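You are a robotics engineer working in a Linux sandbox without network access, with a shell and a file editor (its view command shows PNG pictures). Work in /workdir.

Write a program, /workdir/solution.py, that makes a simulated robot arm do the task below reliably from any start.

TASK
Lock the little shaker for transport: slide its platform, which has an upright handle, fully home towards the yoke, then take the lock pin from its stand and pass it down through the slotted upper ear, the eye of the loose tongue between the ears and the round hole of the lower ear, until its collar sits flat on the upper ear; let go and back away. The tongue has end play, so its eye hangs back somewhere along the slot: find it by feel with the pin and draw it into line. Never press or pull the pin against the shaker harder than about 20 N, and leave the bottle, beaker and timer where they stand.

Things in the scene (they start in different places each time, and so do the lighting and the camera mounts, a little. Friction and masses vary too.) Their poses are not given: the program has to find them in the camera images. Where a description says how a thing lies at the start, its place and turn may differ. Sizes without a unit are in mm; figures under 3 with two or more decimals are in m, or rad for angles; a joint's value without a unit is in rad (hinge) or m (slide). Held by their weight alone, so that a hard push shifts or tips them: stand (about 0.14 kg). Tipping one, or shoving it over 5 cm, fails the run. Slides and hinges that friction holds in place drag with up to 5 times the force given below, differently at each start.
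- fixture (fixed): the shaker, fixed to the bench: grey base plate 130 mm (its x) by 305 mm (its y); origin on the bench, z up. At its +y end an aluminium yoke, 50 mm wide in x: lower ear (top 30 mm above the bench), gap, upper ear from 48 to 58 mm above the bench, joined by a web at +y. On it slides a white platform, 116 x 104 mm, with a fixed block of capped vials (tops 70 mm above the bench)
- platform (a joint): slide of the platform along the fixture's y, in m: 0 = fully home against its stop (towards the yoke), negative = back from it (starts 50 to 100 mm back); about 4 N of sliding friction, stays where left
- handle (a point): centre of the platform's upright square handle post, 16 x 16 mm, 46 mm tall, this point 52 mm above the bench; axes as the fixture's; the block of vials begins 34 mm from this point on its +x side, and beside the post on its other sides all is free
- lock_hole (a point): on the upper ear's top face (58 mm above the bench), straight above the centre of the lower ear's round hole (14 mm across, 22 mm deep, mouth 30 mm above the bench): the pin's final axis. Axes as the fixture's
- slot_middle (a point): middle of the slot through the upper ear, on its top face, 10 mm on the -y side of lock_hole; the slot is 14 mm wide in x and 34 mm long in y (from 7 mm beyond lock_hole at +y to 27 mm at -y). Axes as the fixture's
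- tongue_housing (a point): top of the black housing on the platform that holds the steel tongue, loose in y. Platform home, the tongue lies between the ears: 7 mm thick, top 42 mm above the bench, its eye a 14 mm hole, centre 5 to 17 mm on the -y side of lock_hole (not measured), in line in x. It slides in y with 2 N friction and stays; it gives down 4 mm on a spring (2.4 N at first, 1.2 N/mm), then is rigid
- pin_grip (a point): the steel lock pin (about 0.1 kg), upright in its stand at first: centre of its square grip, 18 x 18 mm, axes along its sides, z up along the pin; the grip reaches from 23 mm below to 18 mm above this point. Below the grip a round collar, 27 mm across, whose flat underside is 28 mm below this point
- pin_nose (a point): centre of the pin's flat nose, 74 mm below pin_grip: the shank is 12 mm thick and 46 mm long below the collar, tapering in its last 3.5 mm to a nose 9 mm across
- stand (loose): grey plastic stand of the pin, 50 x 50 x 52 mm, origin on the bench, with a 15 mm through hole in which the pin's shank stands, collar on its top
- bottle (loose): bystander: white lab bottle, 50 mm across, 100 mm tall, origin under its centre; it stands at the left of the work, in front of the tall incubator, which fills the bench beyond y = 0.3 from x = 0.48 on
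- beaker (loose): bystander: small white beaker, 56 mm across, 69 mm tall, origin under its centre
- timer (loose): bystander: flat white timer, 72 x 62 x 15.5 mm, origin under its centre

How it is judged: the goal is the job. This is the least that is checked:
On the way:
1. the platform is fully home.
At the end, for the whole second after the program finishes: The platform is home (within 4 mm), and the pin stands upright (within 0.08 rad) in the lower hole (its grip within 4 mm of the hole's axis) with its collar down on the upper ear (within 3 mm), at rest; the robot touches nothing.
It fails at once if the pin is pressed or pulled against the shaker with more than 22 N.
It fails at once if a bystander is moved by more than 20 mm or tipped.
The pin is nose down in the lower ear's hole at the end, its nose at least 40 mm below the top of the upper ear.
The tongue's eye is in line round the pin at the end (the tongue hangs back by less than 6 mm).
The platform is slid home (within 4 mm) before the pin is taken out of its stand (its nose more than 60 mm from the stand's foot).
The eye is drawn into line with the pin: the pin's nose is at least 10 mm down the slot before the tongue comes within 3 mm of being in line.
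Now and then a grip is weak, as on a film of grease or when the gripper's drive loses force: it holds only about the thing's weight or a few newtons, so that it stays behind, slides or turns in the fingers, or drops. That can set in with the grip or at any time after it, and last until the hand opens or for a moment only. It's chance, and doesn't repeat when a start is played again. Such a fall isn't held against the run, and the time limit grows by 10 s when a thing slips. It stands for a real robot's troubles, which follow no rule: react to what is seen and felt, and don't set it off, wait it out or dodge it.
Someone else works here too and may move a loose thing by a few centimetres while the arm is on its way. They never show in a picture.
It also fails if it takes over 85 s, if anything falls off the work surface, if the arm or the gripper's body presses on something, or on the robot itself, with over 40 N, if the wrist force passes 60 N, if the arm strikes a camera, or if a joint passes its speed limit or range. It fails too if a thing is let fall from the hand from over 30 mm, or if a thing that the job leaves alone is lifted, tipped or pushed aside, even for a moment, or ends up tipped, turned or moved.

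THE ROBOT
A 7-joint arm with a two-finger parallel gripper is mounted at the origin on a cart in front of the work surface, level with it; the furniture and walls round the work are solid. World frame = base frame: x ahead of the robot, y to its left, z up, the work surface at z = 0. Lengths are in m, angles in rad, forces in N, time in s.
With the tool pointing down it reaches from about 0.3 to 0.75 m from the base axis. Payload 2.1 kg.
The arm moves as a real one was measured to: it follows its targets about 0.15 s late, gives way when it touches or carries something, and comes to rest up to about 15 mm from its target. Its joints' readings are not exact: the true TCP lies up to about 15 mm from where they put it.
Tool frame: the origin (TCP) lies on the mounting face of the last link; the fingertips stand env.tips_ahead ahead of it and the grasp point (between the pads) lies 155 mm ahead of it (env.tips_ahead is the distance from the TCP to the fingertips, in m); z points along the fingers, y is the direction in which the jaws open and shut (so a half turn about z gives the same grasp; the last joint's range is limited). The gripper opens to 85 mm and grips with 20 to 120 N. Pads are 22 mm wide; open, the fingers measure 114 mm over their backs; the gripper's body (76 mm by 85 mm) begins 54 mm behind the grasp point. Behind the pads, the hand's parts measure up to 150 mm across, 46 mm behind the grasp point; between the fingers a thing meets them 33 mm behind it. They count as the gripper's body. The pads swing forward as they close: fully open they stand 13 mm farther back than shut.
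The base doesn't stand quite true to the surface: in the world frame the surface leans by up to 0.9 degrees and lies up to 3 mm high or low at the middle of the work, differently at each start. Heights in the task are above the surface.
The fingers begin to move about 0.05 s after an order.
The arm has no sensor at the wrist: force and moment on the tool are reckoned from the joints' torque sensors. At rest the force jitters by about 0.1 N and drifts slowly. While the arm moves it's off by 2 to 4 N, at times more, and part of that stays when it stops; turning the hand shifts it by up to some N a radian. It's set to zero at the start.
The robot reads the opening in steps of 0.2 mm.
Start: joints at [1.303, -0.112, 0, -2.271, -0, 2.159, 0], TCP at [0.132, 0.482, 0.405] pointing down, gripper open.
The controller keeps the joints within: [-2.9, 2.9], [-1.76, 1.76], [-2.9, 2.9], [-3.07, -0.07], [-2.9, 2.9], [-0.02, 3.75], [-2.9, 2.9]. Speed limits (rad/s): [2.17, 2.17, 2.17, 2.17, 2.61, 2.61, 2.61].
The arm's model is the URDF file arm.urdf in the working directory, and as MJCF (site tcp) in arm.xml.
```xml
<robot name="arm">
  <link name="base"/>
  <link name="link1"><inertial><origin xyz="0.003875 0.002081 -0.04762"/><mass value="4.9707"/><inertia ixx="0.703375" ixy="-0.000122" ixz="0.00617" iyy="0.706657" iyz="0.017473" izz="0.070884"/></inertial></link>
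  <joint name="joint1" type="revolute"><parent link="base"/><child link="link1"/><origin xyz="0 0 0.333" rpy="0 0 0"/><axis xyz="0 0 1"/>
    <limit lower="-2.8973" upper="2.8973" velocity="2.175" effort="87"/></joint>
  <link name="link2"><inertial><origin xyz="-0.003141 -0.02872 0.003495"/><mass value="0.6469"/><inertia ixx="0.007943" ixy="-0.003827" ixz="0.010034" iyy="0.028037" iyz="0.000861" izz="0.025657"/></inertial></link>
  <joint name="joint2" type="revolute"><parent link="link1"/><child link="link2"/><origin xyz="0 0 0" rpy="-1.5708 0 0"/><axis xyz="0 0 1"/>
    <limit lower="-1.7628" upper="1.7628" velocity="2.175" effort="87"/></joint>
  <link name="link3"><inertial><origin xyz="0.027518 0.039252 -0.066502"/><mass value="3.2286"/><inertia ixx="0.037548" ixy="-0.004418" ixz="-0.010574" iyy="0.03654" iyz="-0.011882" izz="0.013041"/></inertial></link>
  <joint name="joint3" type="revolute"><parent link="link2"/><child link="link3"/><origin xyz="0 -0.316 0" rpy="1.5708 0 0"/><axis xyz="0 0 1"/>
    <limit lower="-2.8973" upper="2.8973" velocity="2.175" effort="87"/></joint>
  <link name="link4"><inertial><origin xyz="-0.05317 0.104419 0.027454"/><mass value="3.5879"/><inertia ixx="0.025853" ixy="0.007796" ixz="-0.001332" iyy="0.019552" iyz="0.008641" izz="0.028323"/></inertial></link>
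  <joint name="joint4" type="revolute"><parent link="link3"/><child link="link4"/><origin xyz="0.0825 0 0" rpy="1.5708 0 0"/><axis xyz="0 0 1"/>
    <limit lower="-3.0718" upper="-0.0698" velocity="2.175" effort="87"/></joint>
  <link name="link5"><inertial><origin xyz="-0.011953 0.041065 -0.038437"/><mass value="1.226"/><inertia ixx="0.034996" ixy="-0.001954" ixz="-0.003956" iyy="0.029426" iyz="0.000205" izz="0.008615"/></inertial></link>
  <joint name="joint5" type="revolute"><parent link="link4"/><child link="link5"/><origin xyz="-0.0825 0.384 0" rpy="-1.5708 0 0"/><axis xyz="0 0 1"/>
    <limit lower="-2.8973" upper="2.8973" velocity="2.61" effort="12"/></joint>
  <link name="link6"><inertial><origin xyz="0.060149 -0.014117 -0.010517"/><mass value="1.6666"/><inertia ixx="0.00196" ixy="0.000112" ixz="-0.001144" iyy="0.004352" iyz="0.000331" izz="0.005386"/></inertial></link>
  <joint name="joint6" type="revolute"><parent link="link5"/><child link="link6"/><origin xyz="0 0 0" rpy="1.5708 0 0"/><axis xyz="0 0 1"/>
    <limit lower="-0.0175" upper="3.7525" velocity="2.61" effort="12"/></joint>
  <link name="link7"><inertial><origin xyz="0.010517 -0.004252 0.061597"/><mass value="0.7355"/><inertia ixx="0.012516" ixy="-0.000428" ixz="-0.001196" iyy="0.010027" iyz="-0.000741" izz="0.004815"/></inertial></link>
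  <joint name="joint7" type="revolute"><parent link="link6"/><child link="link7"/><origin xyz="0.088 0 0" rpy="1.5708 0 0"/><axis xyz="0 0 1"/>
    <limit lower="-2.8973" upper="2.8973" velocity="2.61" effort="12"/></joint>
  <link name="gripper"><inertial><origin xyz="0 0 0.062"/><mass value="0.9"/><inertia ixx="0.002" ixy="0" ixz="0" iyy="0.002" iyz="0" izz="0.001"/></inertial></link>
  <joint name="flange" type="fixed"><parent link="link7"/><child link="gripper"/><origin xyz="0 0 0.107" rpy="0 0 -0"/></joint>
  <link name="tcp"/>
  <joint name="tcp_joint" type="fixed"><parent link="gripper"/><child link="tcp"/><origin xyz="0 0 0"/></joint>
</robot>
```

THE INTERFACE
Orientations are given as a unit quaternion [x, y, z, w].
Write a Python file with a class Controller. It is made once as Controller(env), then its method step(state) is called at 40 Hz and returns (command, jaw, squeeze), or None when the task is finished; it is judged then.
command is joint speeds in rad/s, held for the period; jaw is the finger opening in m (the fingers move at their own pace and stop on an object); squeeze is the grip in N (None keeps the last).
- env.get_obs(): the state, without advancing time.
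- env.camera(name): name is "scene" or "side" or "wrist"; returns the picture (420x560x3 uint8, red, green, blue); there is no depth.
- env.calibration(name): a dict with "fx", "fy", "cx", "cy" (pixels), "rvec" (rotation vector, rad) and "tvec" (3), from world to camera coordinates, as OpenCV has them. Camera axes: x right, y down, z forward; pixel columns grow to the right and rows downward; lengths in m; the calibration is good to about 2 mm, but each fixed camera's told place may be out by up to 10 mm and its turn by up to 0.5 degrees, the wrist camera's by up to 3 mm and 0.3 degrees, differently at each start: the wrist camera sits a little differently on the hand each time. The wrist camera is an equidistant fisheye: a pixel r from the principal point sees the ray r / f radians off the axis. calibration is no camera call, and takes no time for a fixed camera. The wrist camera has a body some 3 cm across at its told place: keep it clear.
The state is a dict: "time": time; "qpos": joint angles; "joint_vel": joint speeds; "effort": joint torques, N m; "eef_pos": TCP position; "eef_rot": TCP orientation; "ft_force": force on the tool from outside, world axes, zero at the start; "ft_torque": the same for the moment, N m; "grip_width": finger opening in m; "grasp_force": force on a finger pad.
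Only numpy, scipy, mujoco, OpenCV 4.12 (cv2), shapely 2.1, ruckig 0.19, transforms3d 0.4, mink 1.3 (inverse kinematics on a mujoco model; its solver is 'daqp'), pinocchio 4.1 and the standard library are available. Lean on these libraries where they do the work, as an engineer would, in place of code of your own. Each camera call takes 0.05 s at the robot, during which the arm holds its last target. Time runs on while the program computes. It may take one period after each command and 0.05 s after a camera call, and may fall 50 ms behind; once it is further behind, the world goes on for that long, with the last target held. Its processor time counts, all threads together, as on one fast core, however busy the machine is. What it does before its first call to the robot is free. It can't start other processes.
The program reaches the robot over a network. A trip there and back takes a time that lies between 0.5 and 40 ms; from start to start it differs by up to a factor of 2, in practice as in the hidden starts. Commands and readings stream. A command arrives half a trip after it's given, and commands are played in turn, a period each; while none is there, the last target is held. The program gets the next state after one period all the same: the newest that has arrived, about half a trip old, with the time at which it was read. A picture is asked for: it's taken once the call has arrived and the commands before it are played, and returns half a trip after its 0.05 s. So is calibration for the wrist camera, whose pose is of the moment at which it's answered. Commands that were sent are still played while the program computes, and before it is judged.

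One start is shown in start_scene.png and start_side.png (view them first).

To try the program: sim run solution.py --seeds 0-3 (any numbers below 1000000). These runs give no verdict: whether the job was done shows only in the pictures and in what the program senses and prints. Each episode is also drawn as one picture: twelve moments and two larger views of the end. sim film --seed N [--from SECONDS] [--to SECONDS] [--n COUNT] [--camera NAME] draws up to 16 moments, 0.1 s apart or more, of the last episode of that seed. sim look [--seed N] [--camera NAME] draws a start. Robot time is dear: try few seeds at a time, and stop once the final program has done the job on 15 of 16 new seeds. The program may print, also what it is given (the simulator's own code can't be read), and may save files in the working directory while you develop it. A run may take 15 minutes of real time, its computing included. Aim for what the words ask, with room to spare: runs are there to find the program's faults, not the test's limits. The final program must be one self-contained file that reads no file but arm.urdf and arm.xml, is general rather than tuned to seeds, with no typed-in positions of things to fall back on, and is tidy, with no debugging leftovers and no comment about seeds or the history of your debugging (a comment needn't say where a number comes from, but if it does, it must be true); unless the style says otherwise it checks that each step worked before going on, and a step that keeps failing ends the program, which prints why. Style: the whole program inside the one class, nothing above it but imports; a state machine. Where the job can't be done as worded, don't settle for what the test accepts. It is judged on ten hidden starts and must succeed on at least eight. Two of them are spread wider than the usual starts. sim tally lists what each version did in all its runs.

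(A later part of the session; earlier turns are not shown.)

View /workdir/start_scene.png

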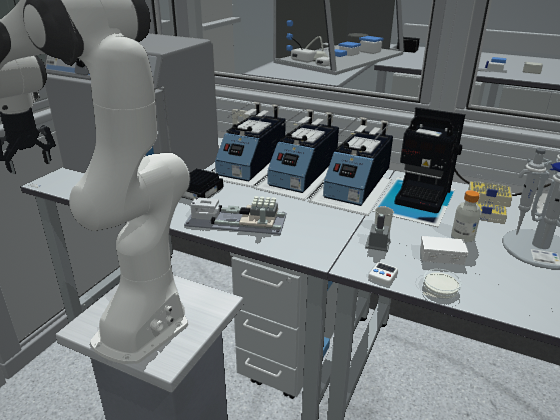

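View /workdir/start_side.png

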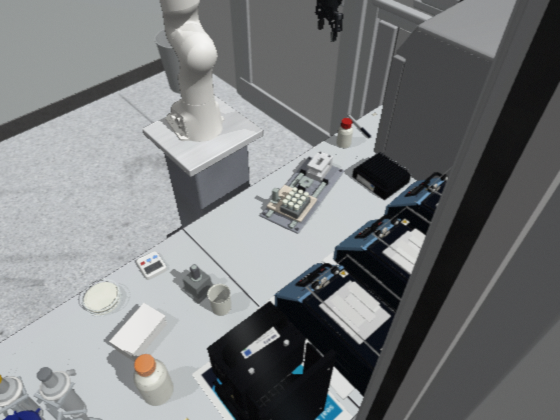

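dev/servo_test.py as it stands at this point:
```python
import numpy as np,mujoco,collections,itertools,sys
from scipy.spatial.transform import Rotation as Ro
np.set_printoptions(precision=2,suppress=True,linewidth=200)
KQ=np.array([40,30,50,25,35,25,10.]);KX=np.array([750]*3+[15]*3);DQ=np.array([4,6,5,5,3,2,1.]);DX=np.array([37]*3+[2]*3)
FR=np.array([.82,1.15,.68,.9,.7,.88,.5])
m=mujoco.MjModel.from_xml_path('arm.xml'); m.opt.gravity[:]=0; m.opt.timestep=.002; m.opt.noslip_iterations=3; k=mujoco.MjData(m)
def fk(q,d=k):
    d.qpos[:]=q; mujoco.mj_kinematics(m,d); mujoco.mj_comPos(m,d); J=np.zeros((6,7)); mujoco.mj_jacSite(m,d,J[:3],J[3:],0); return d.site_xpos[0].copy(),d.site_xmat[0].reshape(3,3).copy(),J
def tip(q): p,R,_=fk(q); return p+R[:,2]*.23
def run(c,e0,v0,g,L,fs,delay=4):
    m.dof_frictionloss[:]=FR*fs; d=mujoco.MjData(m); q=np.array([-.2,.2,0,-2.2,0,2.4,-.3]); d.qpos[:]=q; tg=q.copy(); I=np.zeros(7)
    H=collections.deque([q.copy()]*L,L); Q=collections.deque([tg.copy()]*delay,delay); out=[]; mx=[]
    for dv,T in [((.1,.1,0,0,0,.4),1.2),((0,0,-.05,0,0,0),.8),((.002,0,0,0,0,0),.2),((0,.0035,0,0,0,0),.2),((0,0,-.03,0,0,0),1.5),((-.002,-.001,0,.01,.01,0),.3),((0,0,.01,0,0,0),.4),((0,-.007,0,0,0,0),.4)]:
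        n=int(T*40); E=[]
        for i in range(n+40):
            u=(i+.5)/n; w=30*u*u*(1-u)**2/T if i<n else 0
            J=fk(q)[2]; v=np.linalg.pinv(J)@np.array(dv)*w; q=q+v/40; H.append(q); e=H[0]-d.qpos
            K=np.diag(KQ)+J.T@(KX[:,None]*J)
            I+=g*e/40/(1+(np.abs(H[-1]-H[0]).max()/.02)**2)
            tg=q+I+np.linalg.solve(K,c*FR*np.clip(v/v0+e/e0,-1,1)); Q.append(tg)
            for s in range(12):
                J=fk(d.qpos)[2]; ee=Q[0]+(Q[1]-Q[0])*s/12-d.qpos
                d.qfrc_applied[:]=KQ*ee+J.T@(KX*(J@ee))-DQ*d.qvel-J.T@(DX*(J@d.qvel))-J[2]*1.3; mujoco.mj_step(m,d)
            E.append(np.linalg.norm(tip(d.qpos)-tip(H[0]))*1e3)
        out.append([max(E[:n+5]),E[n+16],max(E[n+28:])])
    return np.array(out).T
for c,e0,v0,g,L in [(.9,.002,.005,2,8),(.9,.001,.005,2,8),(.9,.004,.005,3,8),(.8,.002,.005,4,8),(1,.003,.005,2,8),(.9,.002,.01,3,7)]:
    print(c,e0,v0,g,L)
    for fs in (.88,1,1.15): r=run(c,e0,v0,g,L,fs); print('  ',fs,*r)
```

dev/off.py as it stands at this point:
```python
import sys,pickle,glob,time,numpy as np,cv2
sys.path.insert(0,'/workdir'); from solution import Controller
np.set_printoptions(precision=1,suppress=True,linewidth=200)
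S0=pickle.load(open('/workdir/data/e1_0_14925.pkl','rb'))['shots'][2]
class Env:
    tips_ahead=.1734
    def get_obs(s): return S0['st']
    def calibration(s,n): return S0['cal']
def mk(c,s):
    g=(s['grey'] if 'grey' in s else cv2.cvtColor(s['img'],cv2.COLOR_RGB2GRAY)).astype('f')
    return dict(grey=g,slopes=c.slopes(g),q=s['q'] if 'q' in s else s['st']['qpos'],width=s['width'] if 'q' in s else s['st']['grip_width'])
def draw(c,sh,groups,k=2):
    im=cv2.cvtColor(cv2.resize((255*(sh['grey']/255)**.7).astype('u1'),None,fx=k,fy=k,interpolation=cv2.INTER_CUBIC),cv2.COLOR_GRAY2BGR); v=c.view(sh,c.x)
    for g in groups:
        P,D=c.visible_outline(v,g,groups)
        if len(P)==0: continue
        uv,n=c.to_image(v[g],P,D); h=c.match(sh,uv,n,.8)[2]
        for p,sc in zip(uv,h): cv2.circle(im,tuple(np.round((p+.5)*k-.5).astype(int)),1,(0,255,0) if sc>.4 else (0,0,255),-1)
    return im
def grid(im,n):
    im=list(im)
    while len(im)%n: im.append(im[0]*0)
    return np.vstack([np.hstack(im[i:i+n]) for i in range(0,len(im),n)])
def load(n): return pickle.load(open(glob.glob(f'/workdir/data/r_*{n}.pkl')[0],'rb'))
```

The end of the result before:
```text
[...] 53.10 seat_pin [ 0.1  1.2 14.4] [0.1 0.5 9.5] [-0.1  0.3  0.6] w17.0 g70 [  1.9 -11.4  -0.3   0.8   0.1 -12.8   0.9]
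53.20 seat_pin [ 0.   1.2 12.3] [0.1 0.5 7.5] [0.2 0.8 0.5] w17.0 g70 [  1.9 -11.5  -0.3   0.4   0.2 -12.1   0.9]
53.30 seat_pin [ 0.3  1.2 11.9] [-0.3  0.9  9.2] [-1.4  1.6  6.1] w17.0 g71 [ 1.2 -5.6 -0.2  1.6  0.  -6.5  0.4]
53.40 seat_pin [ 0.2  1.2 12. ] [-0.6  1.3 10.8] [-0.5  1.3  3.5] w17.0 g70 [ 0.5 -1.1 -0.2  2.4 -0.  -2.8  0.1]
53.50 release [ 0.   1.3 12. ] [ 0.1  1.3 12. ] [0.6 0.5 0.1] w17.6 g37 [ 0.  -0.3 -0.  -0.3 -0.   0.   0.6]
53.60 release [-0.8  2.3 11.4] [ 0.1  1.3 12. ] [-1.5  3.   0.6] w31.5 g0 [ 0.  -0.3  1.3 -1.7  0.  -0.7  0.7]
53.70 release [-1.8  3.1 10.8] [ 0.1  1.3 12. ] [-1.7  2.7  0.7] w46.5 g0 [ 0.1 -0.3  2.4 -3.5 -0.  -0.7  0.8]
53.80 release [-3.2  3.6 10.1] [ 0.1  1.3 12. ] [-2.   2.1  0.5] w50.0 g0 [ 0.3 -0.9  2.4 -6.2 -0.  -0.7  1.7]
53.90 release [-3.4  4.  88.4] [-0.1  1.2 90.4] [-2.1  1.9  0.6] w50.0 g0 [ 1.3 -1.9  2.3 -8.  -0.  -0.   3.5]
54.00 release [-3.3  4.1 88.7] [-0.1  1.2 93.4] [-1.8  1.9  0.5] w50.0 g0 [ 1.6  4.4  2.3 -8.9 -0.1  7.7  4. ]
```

```bash
cd /workdir; cat > dev/sysid2.py <<'E'
import pickle,glob,numpy as np,mujoco,sys
from scipy.optimize import least_squares
from scipy.signal import savgol_filter as sg, lfilter
np.set_printoptions(precision=3,suppress=True,linewidth=200)
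m=mujoco.MjModel.from_xml_path('arm.xml'); d=mujoco.MjData(m)
L=pickle.load(open(glob.glob('data/r_*'+sys.argv[1]+'*')[0],'rb'))['log']
t=np.array([l['st']['time'] for l in L]); q=np.array([l['st']['qpos'] for l in L]); v=np.array([l['st']['joint_vel'] for l in L]); qd=np.array([l['q_sent'] for l in L])
ok=np.array([l['state'] in('find_shaker','grip_handle','find_stand','grip_pin') and l['st']['grasp_force']<1 for l in L])
for i in np.where(np.diff(t)>.03)[0]: ok[max(i-4,0):i+8]=False
a=sg(v,5,2,deriv=1,delta=.025,axis=0); vs=sg(v,5,2,axis=0)
Js=[];Mq=[]
for i in range(len(t)):
    d.qpos[:]=q[i]; d.qvel[:]=vs[i]; m.opt.gravity[:]=0; mujoco.mj_forward(m,d); J=np.zeros((6,7)); mujoco.mj_jacSite(m,d,J[:3],J[3:],0); Js.append(J)
    r=np.zeros(7); mujoco.mj_mulM(m,d,r,a[i]); Mq.append(r)
Js=np.array(Js);Mq=np.array(Mq)
A=np.einsum('nij,nik->njk',Js[:,:3],Js[:,:3]);B=np.einsum('nij,nik->njk',Js[:,3:],Js[:,3:])
mv=(np.abs(vs)>.01)&ok[:,None]
def res(x):
    kq,kx,kr,dq,dx,dr,fp,fn,dl=x[:7],x[7],x[8],x[9:16],x[16],x[17],x[18:25],x[25:32],x[32]
    al=np.exp(-1/x[33]); qf=lfilter([1-al],[1,-al],qd-qd[0],axis=0)+qd[0]
    n=np.arange(len(t)); e=np.stack([np.interp(n-dl,n,qf[:,j]) for j in range(7)],1)-q
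    tau=kq*e+np.einsum('njk,nk->nj',kx*A+kr*B,e)-dq*vs-np.einsum('njk,nk->nj',dx*A+dr*B,vs)-Mq*x[34]
    r=tau-np.where(vs>0,fp,-fn)
    return np.r_[r[mv],(x-x0)/x0*W]
x0=np.r_[40,30,50,25,35,25,10,750,15,4,6,5,5,3,2,1,37,2,[.7]*14,3,1,1]; W=np.r_[[30]*9,[1]*9,[.05]*17]
s=least_squares(res,x0,loss='soft_l1',f_scale=.1,x_scale=x0); x=s.x
for n,sl in [('kq',x[:7]),('kx',x[7:9]),('dq',x[9:16]),('dx',x[16:18]),('f',(x[18:25]+x[25:32])/2),('bias',(x[18:25]-x[25:32])/2),('dl',x[32:])]: print(n,sl)
print(np.median(np.abs(s.fun)),mv.sum(0))
E
python dev/sysid2.py 9757
cat > dev/t8.py <<'E'
from off import *
D=load('9757'); c=Controller(Env()); S=D['shots']; ims=[]
for i in (14,15,16):
  s=S[i]; sh=mk(c,s); c.holder='hand'
  for g in [(0,0,-4,0,0,0),(2,0,-8,0,-30,0),(0,0,0,0,30,0)]:
    c.x=s['x'].copy(); c.cov=s['cov0'].copy(); c.forget(c.PIN,np.array(g)/1e3,(.004,.0004,.006,.005,.08,.005)); t=time.time(); x,cov,sc=c.fit(sh,('pin',),4); c.x=x; c.work_at_nose(); print(i,sc,x[23:]*1e3,np.sqrt(np.diag(cov))[23:]*1e3,c.work_point*1e3,time.time()-t)
  ims.append(draw(c,sh,('pin',),5)[1000:1800,1350:1900])
cv2.imwrite('pics/a.png',grid(ims,3))
E
OMP_NUM_THREADS=1 python dev/t8.py
```

View /workdir/pics/a.png

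```text
kq [36.047 26.63  49.373 24.064 34.963 19.911  9.982]
kx [533.888  12.296]
dq [4.308 5.921 5.037 4.743 2.82  1.403 0.847]
dx [20.603  1.642]
f [0.664 0.848 0.589 0.706 0.728 0.728 0.446]
bias [ 0.039 -0.641 -0.019  0.342 -0.04  -0.045  0.051]
dl [3.896 1.223 0.739]
0.04774886595580288 [557 688 195 588 118 583 500]
14 {'pin': np.float64(0.5340670779276435)} [ 0.1  0.1 -4.3 -0.2 -9.4 -0.8] [0.6 0.2 1.1 3.8 9.6 4.9] [  0.8  -0.1 233.3] 0.014037847518920898
14 {'pin': np.float64(0.5270859458254044)} [ 0.2  0.1 -4.5 -0.3 -8.7 -0.8] [0.6 0.2 1.1 3.8 9.5 4.9] [  0.8  -0.1 233.5] 0.01160883903503418
14 {'pin': np.float64(0.5167370180710148)} [ 0.   0.1 -4.2 -0.2 -8.9 -0.9] [0.6 0.2 1.1 3.8 9.6 4.9] [  0.7  -0.1 233.2] 0.011952877044677734
15 {'pin': np.float64(0.6442193732372384)} [ 0.3  0.1 -4.7  0.1  1.7 -0.7] [0.6 0.2 1.  3.3 7.5 4.9] [  0.1  -0.2 233.7] 0.012851953506469727
15 {'pin': np.float64(0.646529615603862)} [ 0.4  0.2 -4.9 -0.1  2.4 -0.7] [0.6 0.2 1.  3.3 7.5 4.9] [  0.2  -0.2 233.9] 0.012233972549438477
15 {'pin': np.float64(0.6452917423386789)} [ 0.3  0.1 -4.9  0.4  2.6 -1. ] [0.5 0.2 1.  3.2 7.5 4.9] [  0.1  -0.2 233.9] 0.01265263557434082
16 {'pin': np.float64(0.6409829374459437)} [ 0.2  0.1 -4.8  0.1  2.9 -0.7] [0.6 0.2 1.  3.3 7.6 4.9] [  0.   -0.2 233.8] 0.013442039489746094
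16 {'pin': np.float64(0.6221889787214279)} [-0.1  0.1 -4.3  0.   0.1 -0.7] [0.7 0.2 1.2 3.3 8.2 4.9] [ -0.1  -0.1 233.3] 0.013065814971923828
16 {'pin': np.float64(0.6314465708771956)} [ 0.2  0.1 -4.6  0.2  2.6 -0.7] [0.6 0.2 1.  3.2 7.7 4.9] [ -0.   -0.1 233.6] 0.014960527420043945
```

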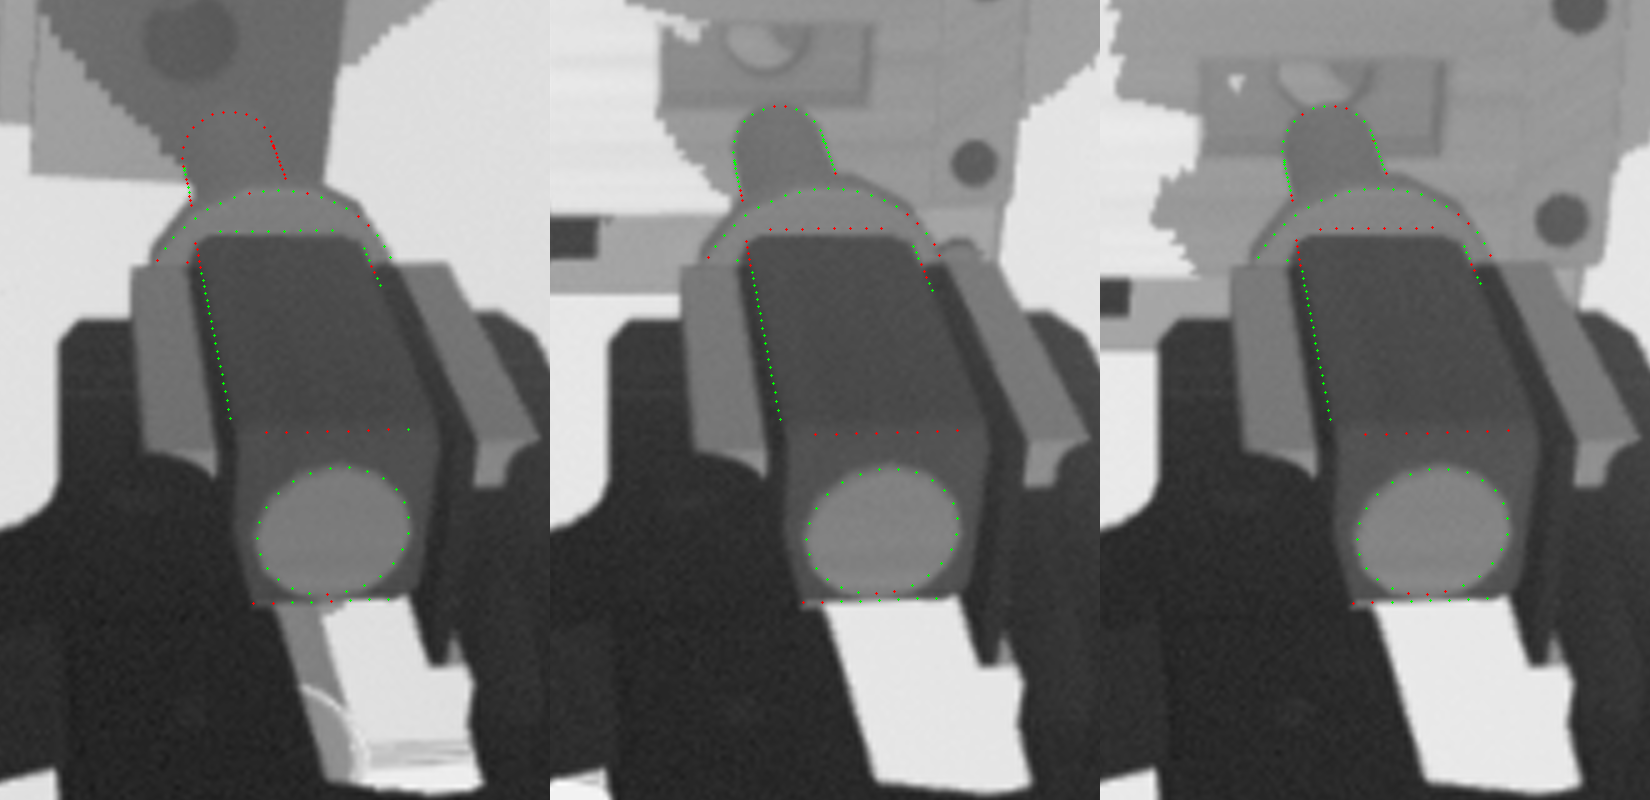

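```bash
cd /workdir; python - <<'E'
s=open('dev/servo_test.py').read()
s=s.replace("KQ=np.array([40,30,50,25,35,25,10.]);KX=np.array([750]*3+[15]*3);DQ=np.array([4,6,5,5,3,2,1.]);DX=np.array([37]*3+[2]*3)","KQ=np.array([40,30,50,27,38,23,11.]);KX=np.array([600]*3+[14]*3);DQ=np.array([4.7,6.5,5.5,5.2,3,1.6,1.]);DX=np.array([23]*3+[1.8]*3)")
s=s.replace("FR=np.array([.82,1.15,.68,.9,.7,.88,.5])","FR=np.array([.74,.95,.66,.79,.8,.81,.5])")
s=s.replace("def run(c,e0,v0,g,L,fs,delay=4):","def run(c,e0,v0,g,L,ff,fs,delay=5):\n    vp=np.zeros(7); af=np.zeros(7)")
s=s.replace("tg=q+I+np.linalg.solve(K,c*FR*np.clip(v/v0+e/e0,-1,1))","af+=.5*((v-vp)*40-af); vp=v; Ma=np.zeros(7); mujoco.mj_forward(m,k); mujoco.mj_mulM(m,k,Ma,af); tg=q+I+np.linalg.solve(K,ff*(Ma*.8+DQ*v+J.T@(DX*(J@v)))+c*FR*np.clip(v/v0+e/e0,-1,1))")
s=s.replace("E.append(np.linalg.norm(tip(d.qpos)-tip(H[0]))*1e3)","E.append(np.linalg.norm(tip(d.qpos)-tip(H[0] if i<n+L else q))*1e3)").replace("[max(E[:n+5]),E[n+16],max(E[n+28:])]","[max(E[n+8:]),E[n+14],max(E[n+26:])]").replace("precision=2","precision=1")
a=s.index("for c,e0")
s=s[:a]+'''for p in [(1,.0015,.005,2.5,7,0),(1,.0015,.005,2.5,9,0),(1,.0015,.005,2.5,6,1),(1,.0015,.005,2.5,5,1),(1,.001,.005,2,6,1),(1.05,.001,.003,1.5,6,1),(1,.002,.003,3,6,1)]:
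    print(p)
    for fs in (.88,1,1.12): r=run(*p,fs); print('  ',fs,*r)
'''
open('dev/servo_test.py','w').write(s)
E
OMP_NUM_THREADS=1 python dev/servo_test.py
```

```text
(1, 0.0015, 0.005, 2.5, 7, 0)
   0.88 [3.  5.6 0.8 1.2 0.7 0.7 4.2 2.6] [2.6 4.6 0.7 1.  0.7 0.6 1.3 0.5] [0.9 1.8 0.3 0.2 0.7 0.5 1.8 0.5]
   1 [2.8 5.2 0.9 1.6 0.3 0.9 3.9 2.4] [2.7 4.1 0.4 1.2 0.3 0.4 2.  0.5] [0.8 1.6 0.3 0.4 0.2 0.2 1.5 0.6]
   1.12 [2.9 5.  1.3 1.1 0.3 2.3 3.9 2. ] [2.4 4.3 0.7 1.1 0.2 1.7 2.3 0.6] [1.  1.4 0.6 0.5 0.2 0.4 2.2 0.8]
(1, 0.0015, 0.005, 2.5, 9, 0)
   0.88 [3.  6.2 0.9 0.5 0.9 1.3 2.2 1.3] [2.3 6.  0.3 0.5 0.9 0.5 0.6 0.9] [0.6 1.3 0.5 0.4 0.4 0.4 0.3 0.2]
   1 [2.7 5.5 1.1 0.5 1.  1.9 3.4 0.9] [2.  5.1 0.5 0.4 0.9 0.8 0.6 0.7] [0.5 1.3 0.4 0.5 0.6 0.2 1.5 0.9]
   1.12 [2.6 6.  1.1 0.4 1.  2.9 3.1 0.7] [1.8 5.7 0.6 0.4 1.  2.2 1.  0.3] [0.7 1.  0.2 0.3 0.5 0.9 1.5 0.5]
(1, 0.0015, 0.005, 2.5, 6, 1)
   0.88 [1.8 4.4 0.8 1.  0.6 0.7 2.3 1.5] [1.7 3.3 0.6 0.5 0.6 0.5 2.2 1.5] [0.8 1.6 0.4 0.6 0.5 0.6 0.9 0.4]
   1 [1.5 4.  0.3 0.8 0.7 0.8 1.6 0.4] [1.3 3.4 0.3 0.2 0.6 0.6 1.5 0.4] [1.1 0.8 0.2 0.4 0.5 0.5 0.6 0.3]
   1.12 [0.7 3.8 1.  1.5 0.7 2.  1.6 0.7] [0.5 3.4 0.9 0.7 0.5 1.7 1.5 0.6] [0.3 0.4 0.8 0.5 0.5 1.1 1.  0.4]
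(1, 0.0015, 0.005, 2.5, 5, 1)
   0.88 [1.5 3.8 1.  0.8 0.2 1.2 2.1 1.2] [1.5 3.2 0.5 0.5 0.2 0.6 1.9 1.2] [0.8 1.7 0.5 0.3 0.1 0.8 1.  0.5]
   1 [1.2 3.4 0.6 0.8 0.3 0.5 1.5 0.6] [1.1 3.1 0.4 0.5 0.3 0.4 0.9 0.2] [1.  1.  0.3 0.3 0.3 0.4 0.3 0.2]
   1.12 [0.5 2.7 0.5 0.8 0.2 1.5 1.8 1.1] [0.5 2.5 0.5 0.5 0.1 1.1 1.3 0.4] [0.4 0.3 0.4 0.3 0.1 0.6 0.9 0.3]
(1, 0.001, 0.005, 2, 6, 1)
   0.88 [1.9 3.8 0.9 0.9 0.5 0.9 2.1 1.4] [1.5 2.9 0.7 0.7 0.5 0.6 2.1 1.4] [0.9 1.2 0.6 0.5 0.4 0.8 0.7 0.3]
   1 [1.7 3.5 0.6 0.9 0.6 0.3 1.1 0.9] [1.1 2.8 0.5 0.4 0.4 0.2 1.1 0.9] [0.9 0.5 0.3 0.5 0.4 0.2 0.5 0.2]
   1.12 [0.9 3.4 0.4 1.  0.7 2.1 1.3 0.6] [0.7 2.5 0.3 0.4 0.4 1.8 1.3 0.6] [0.4 0.3 0.2 0.1 0.3 1.2 1.1 0.4]
(1.05, 0.001, 0.003, 1.5, 6, 1)
   0.88 [2.2 3.4 1.2 1.1 0.5 1.4 2.4 2. ] [1.8 2.6 1.1 0.8 0.5 1.  2.3 1.8] [1.3 1.2 1.2 0.9 0.4 1.  1.3 1.2]
   1 [1.7 3.2 0.7 0.9 0.6 0.3 1.3 1.1] [1.2 2.5 0.1 0.1 0.5 0.2 1.3 1.1] [1.  0.5 0.1 0.1 0.4 0.2 0.2 0.6]
   1.12 [1.3 2.7 0.4 0.7 0.6 0.9 1.2 0.6] [0.8 2.3 0.4 0.2 0.5 0.9 1.2 0.6] [0.6 0.3 0.3 0.1 0.4 0.6 0.8 0.4]
(1, 0.002, 0.003, 3, 6, 1)
   0.88 [2.1 4.9 1.  0.9 0.6 0.9 1.8 1.6] [2.1 4.1 0.9 0.7 0.6 0.2 1.8 1.6] [1.3 1.9 0.6 0.7 0.6 0.4 0.6 0.5]
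   1 [1.3 4.5 0.6 0.8 0.8 1.2 2.3 1. ] [1.2 4.1 0.5 0.3 0.8 0.7 2.1 1. ] [1.  1.3 0.5 0.1 0.4 0.5 1.1 0.8]
   1.12 [0.7 3.6 0.9 1.1 0.6 1.9 1.7 0.4] [0.7 3.4 0.9 0.5 0.6 1.4 1.7 0.1] [0.6 0.5 0.9 0.6 0.6 0.4 0.7 0.2]
```

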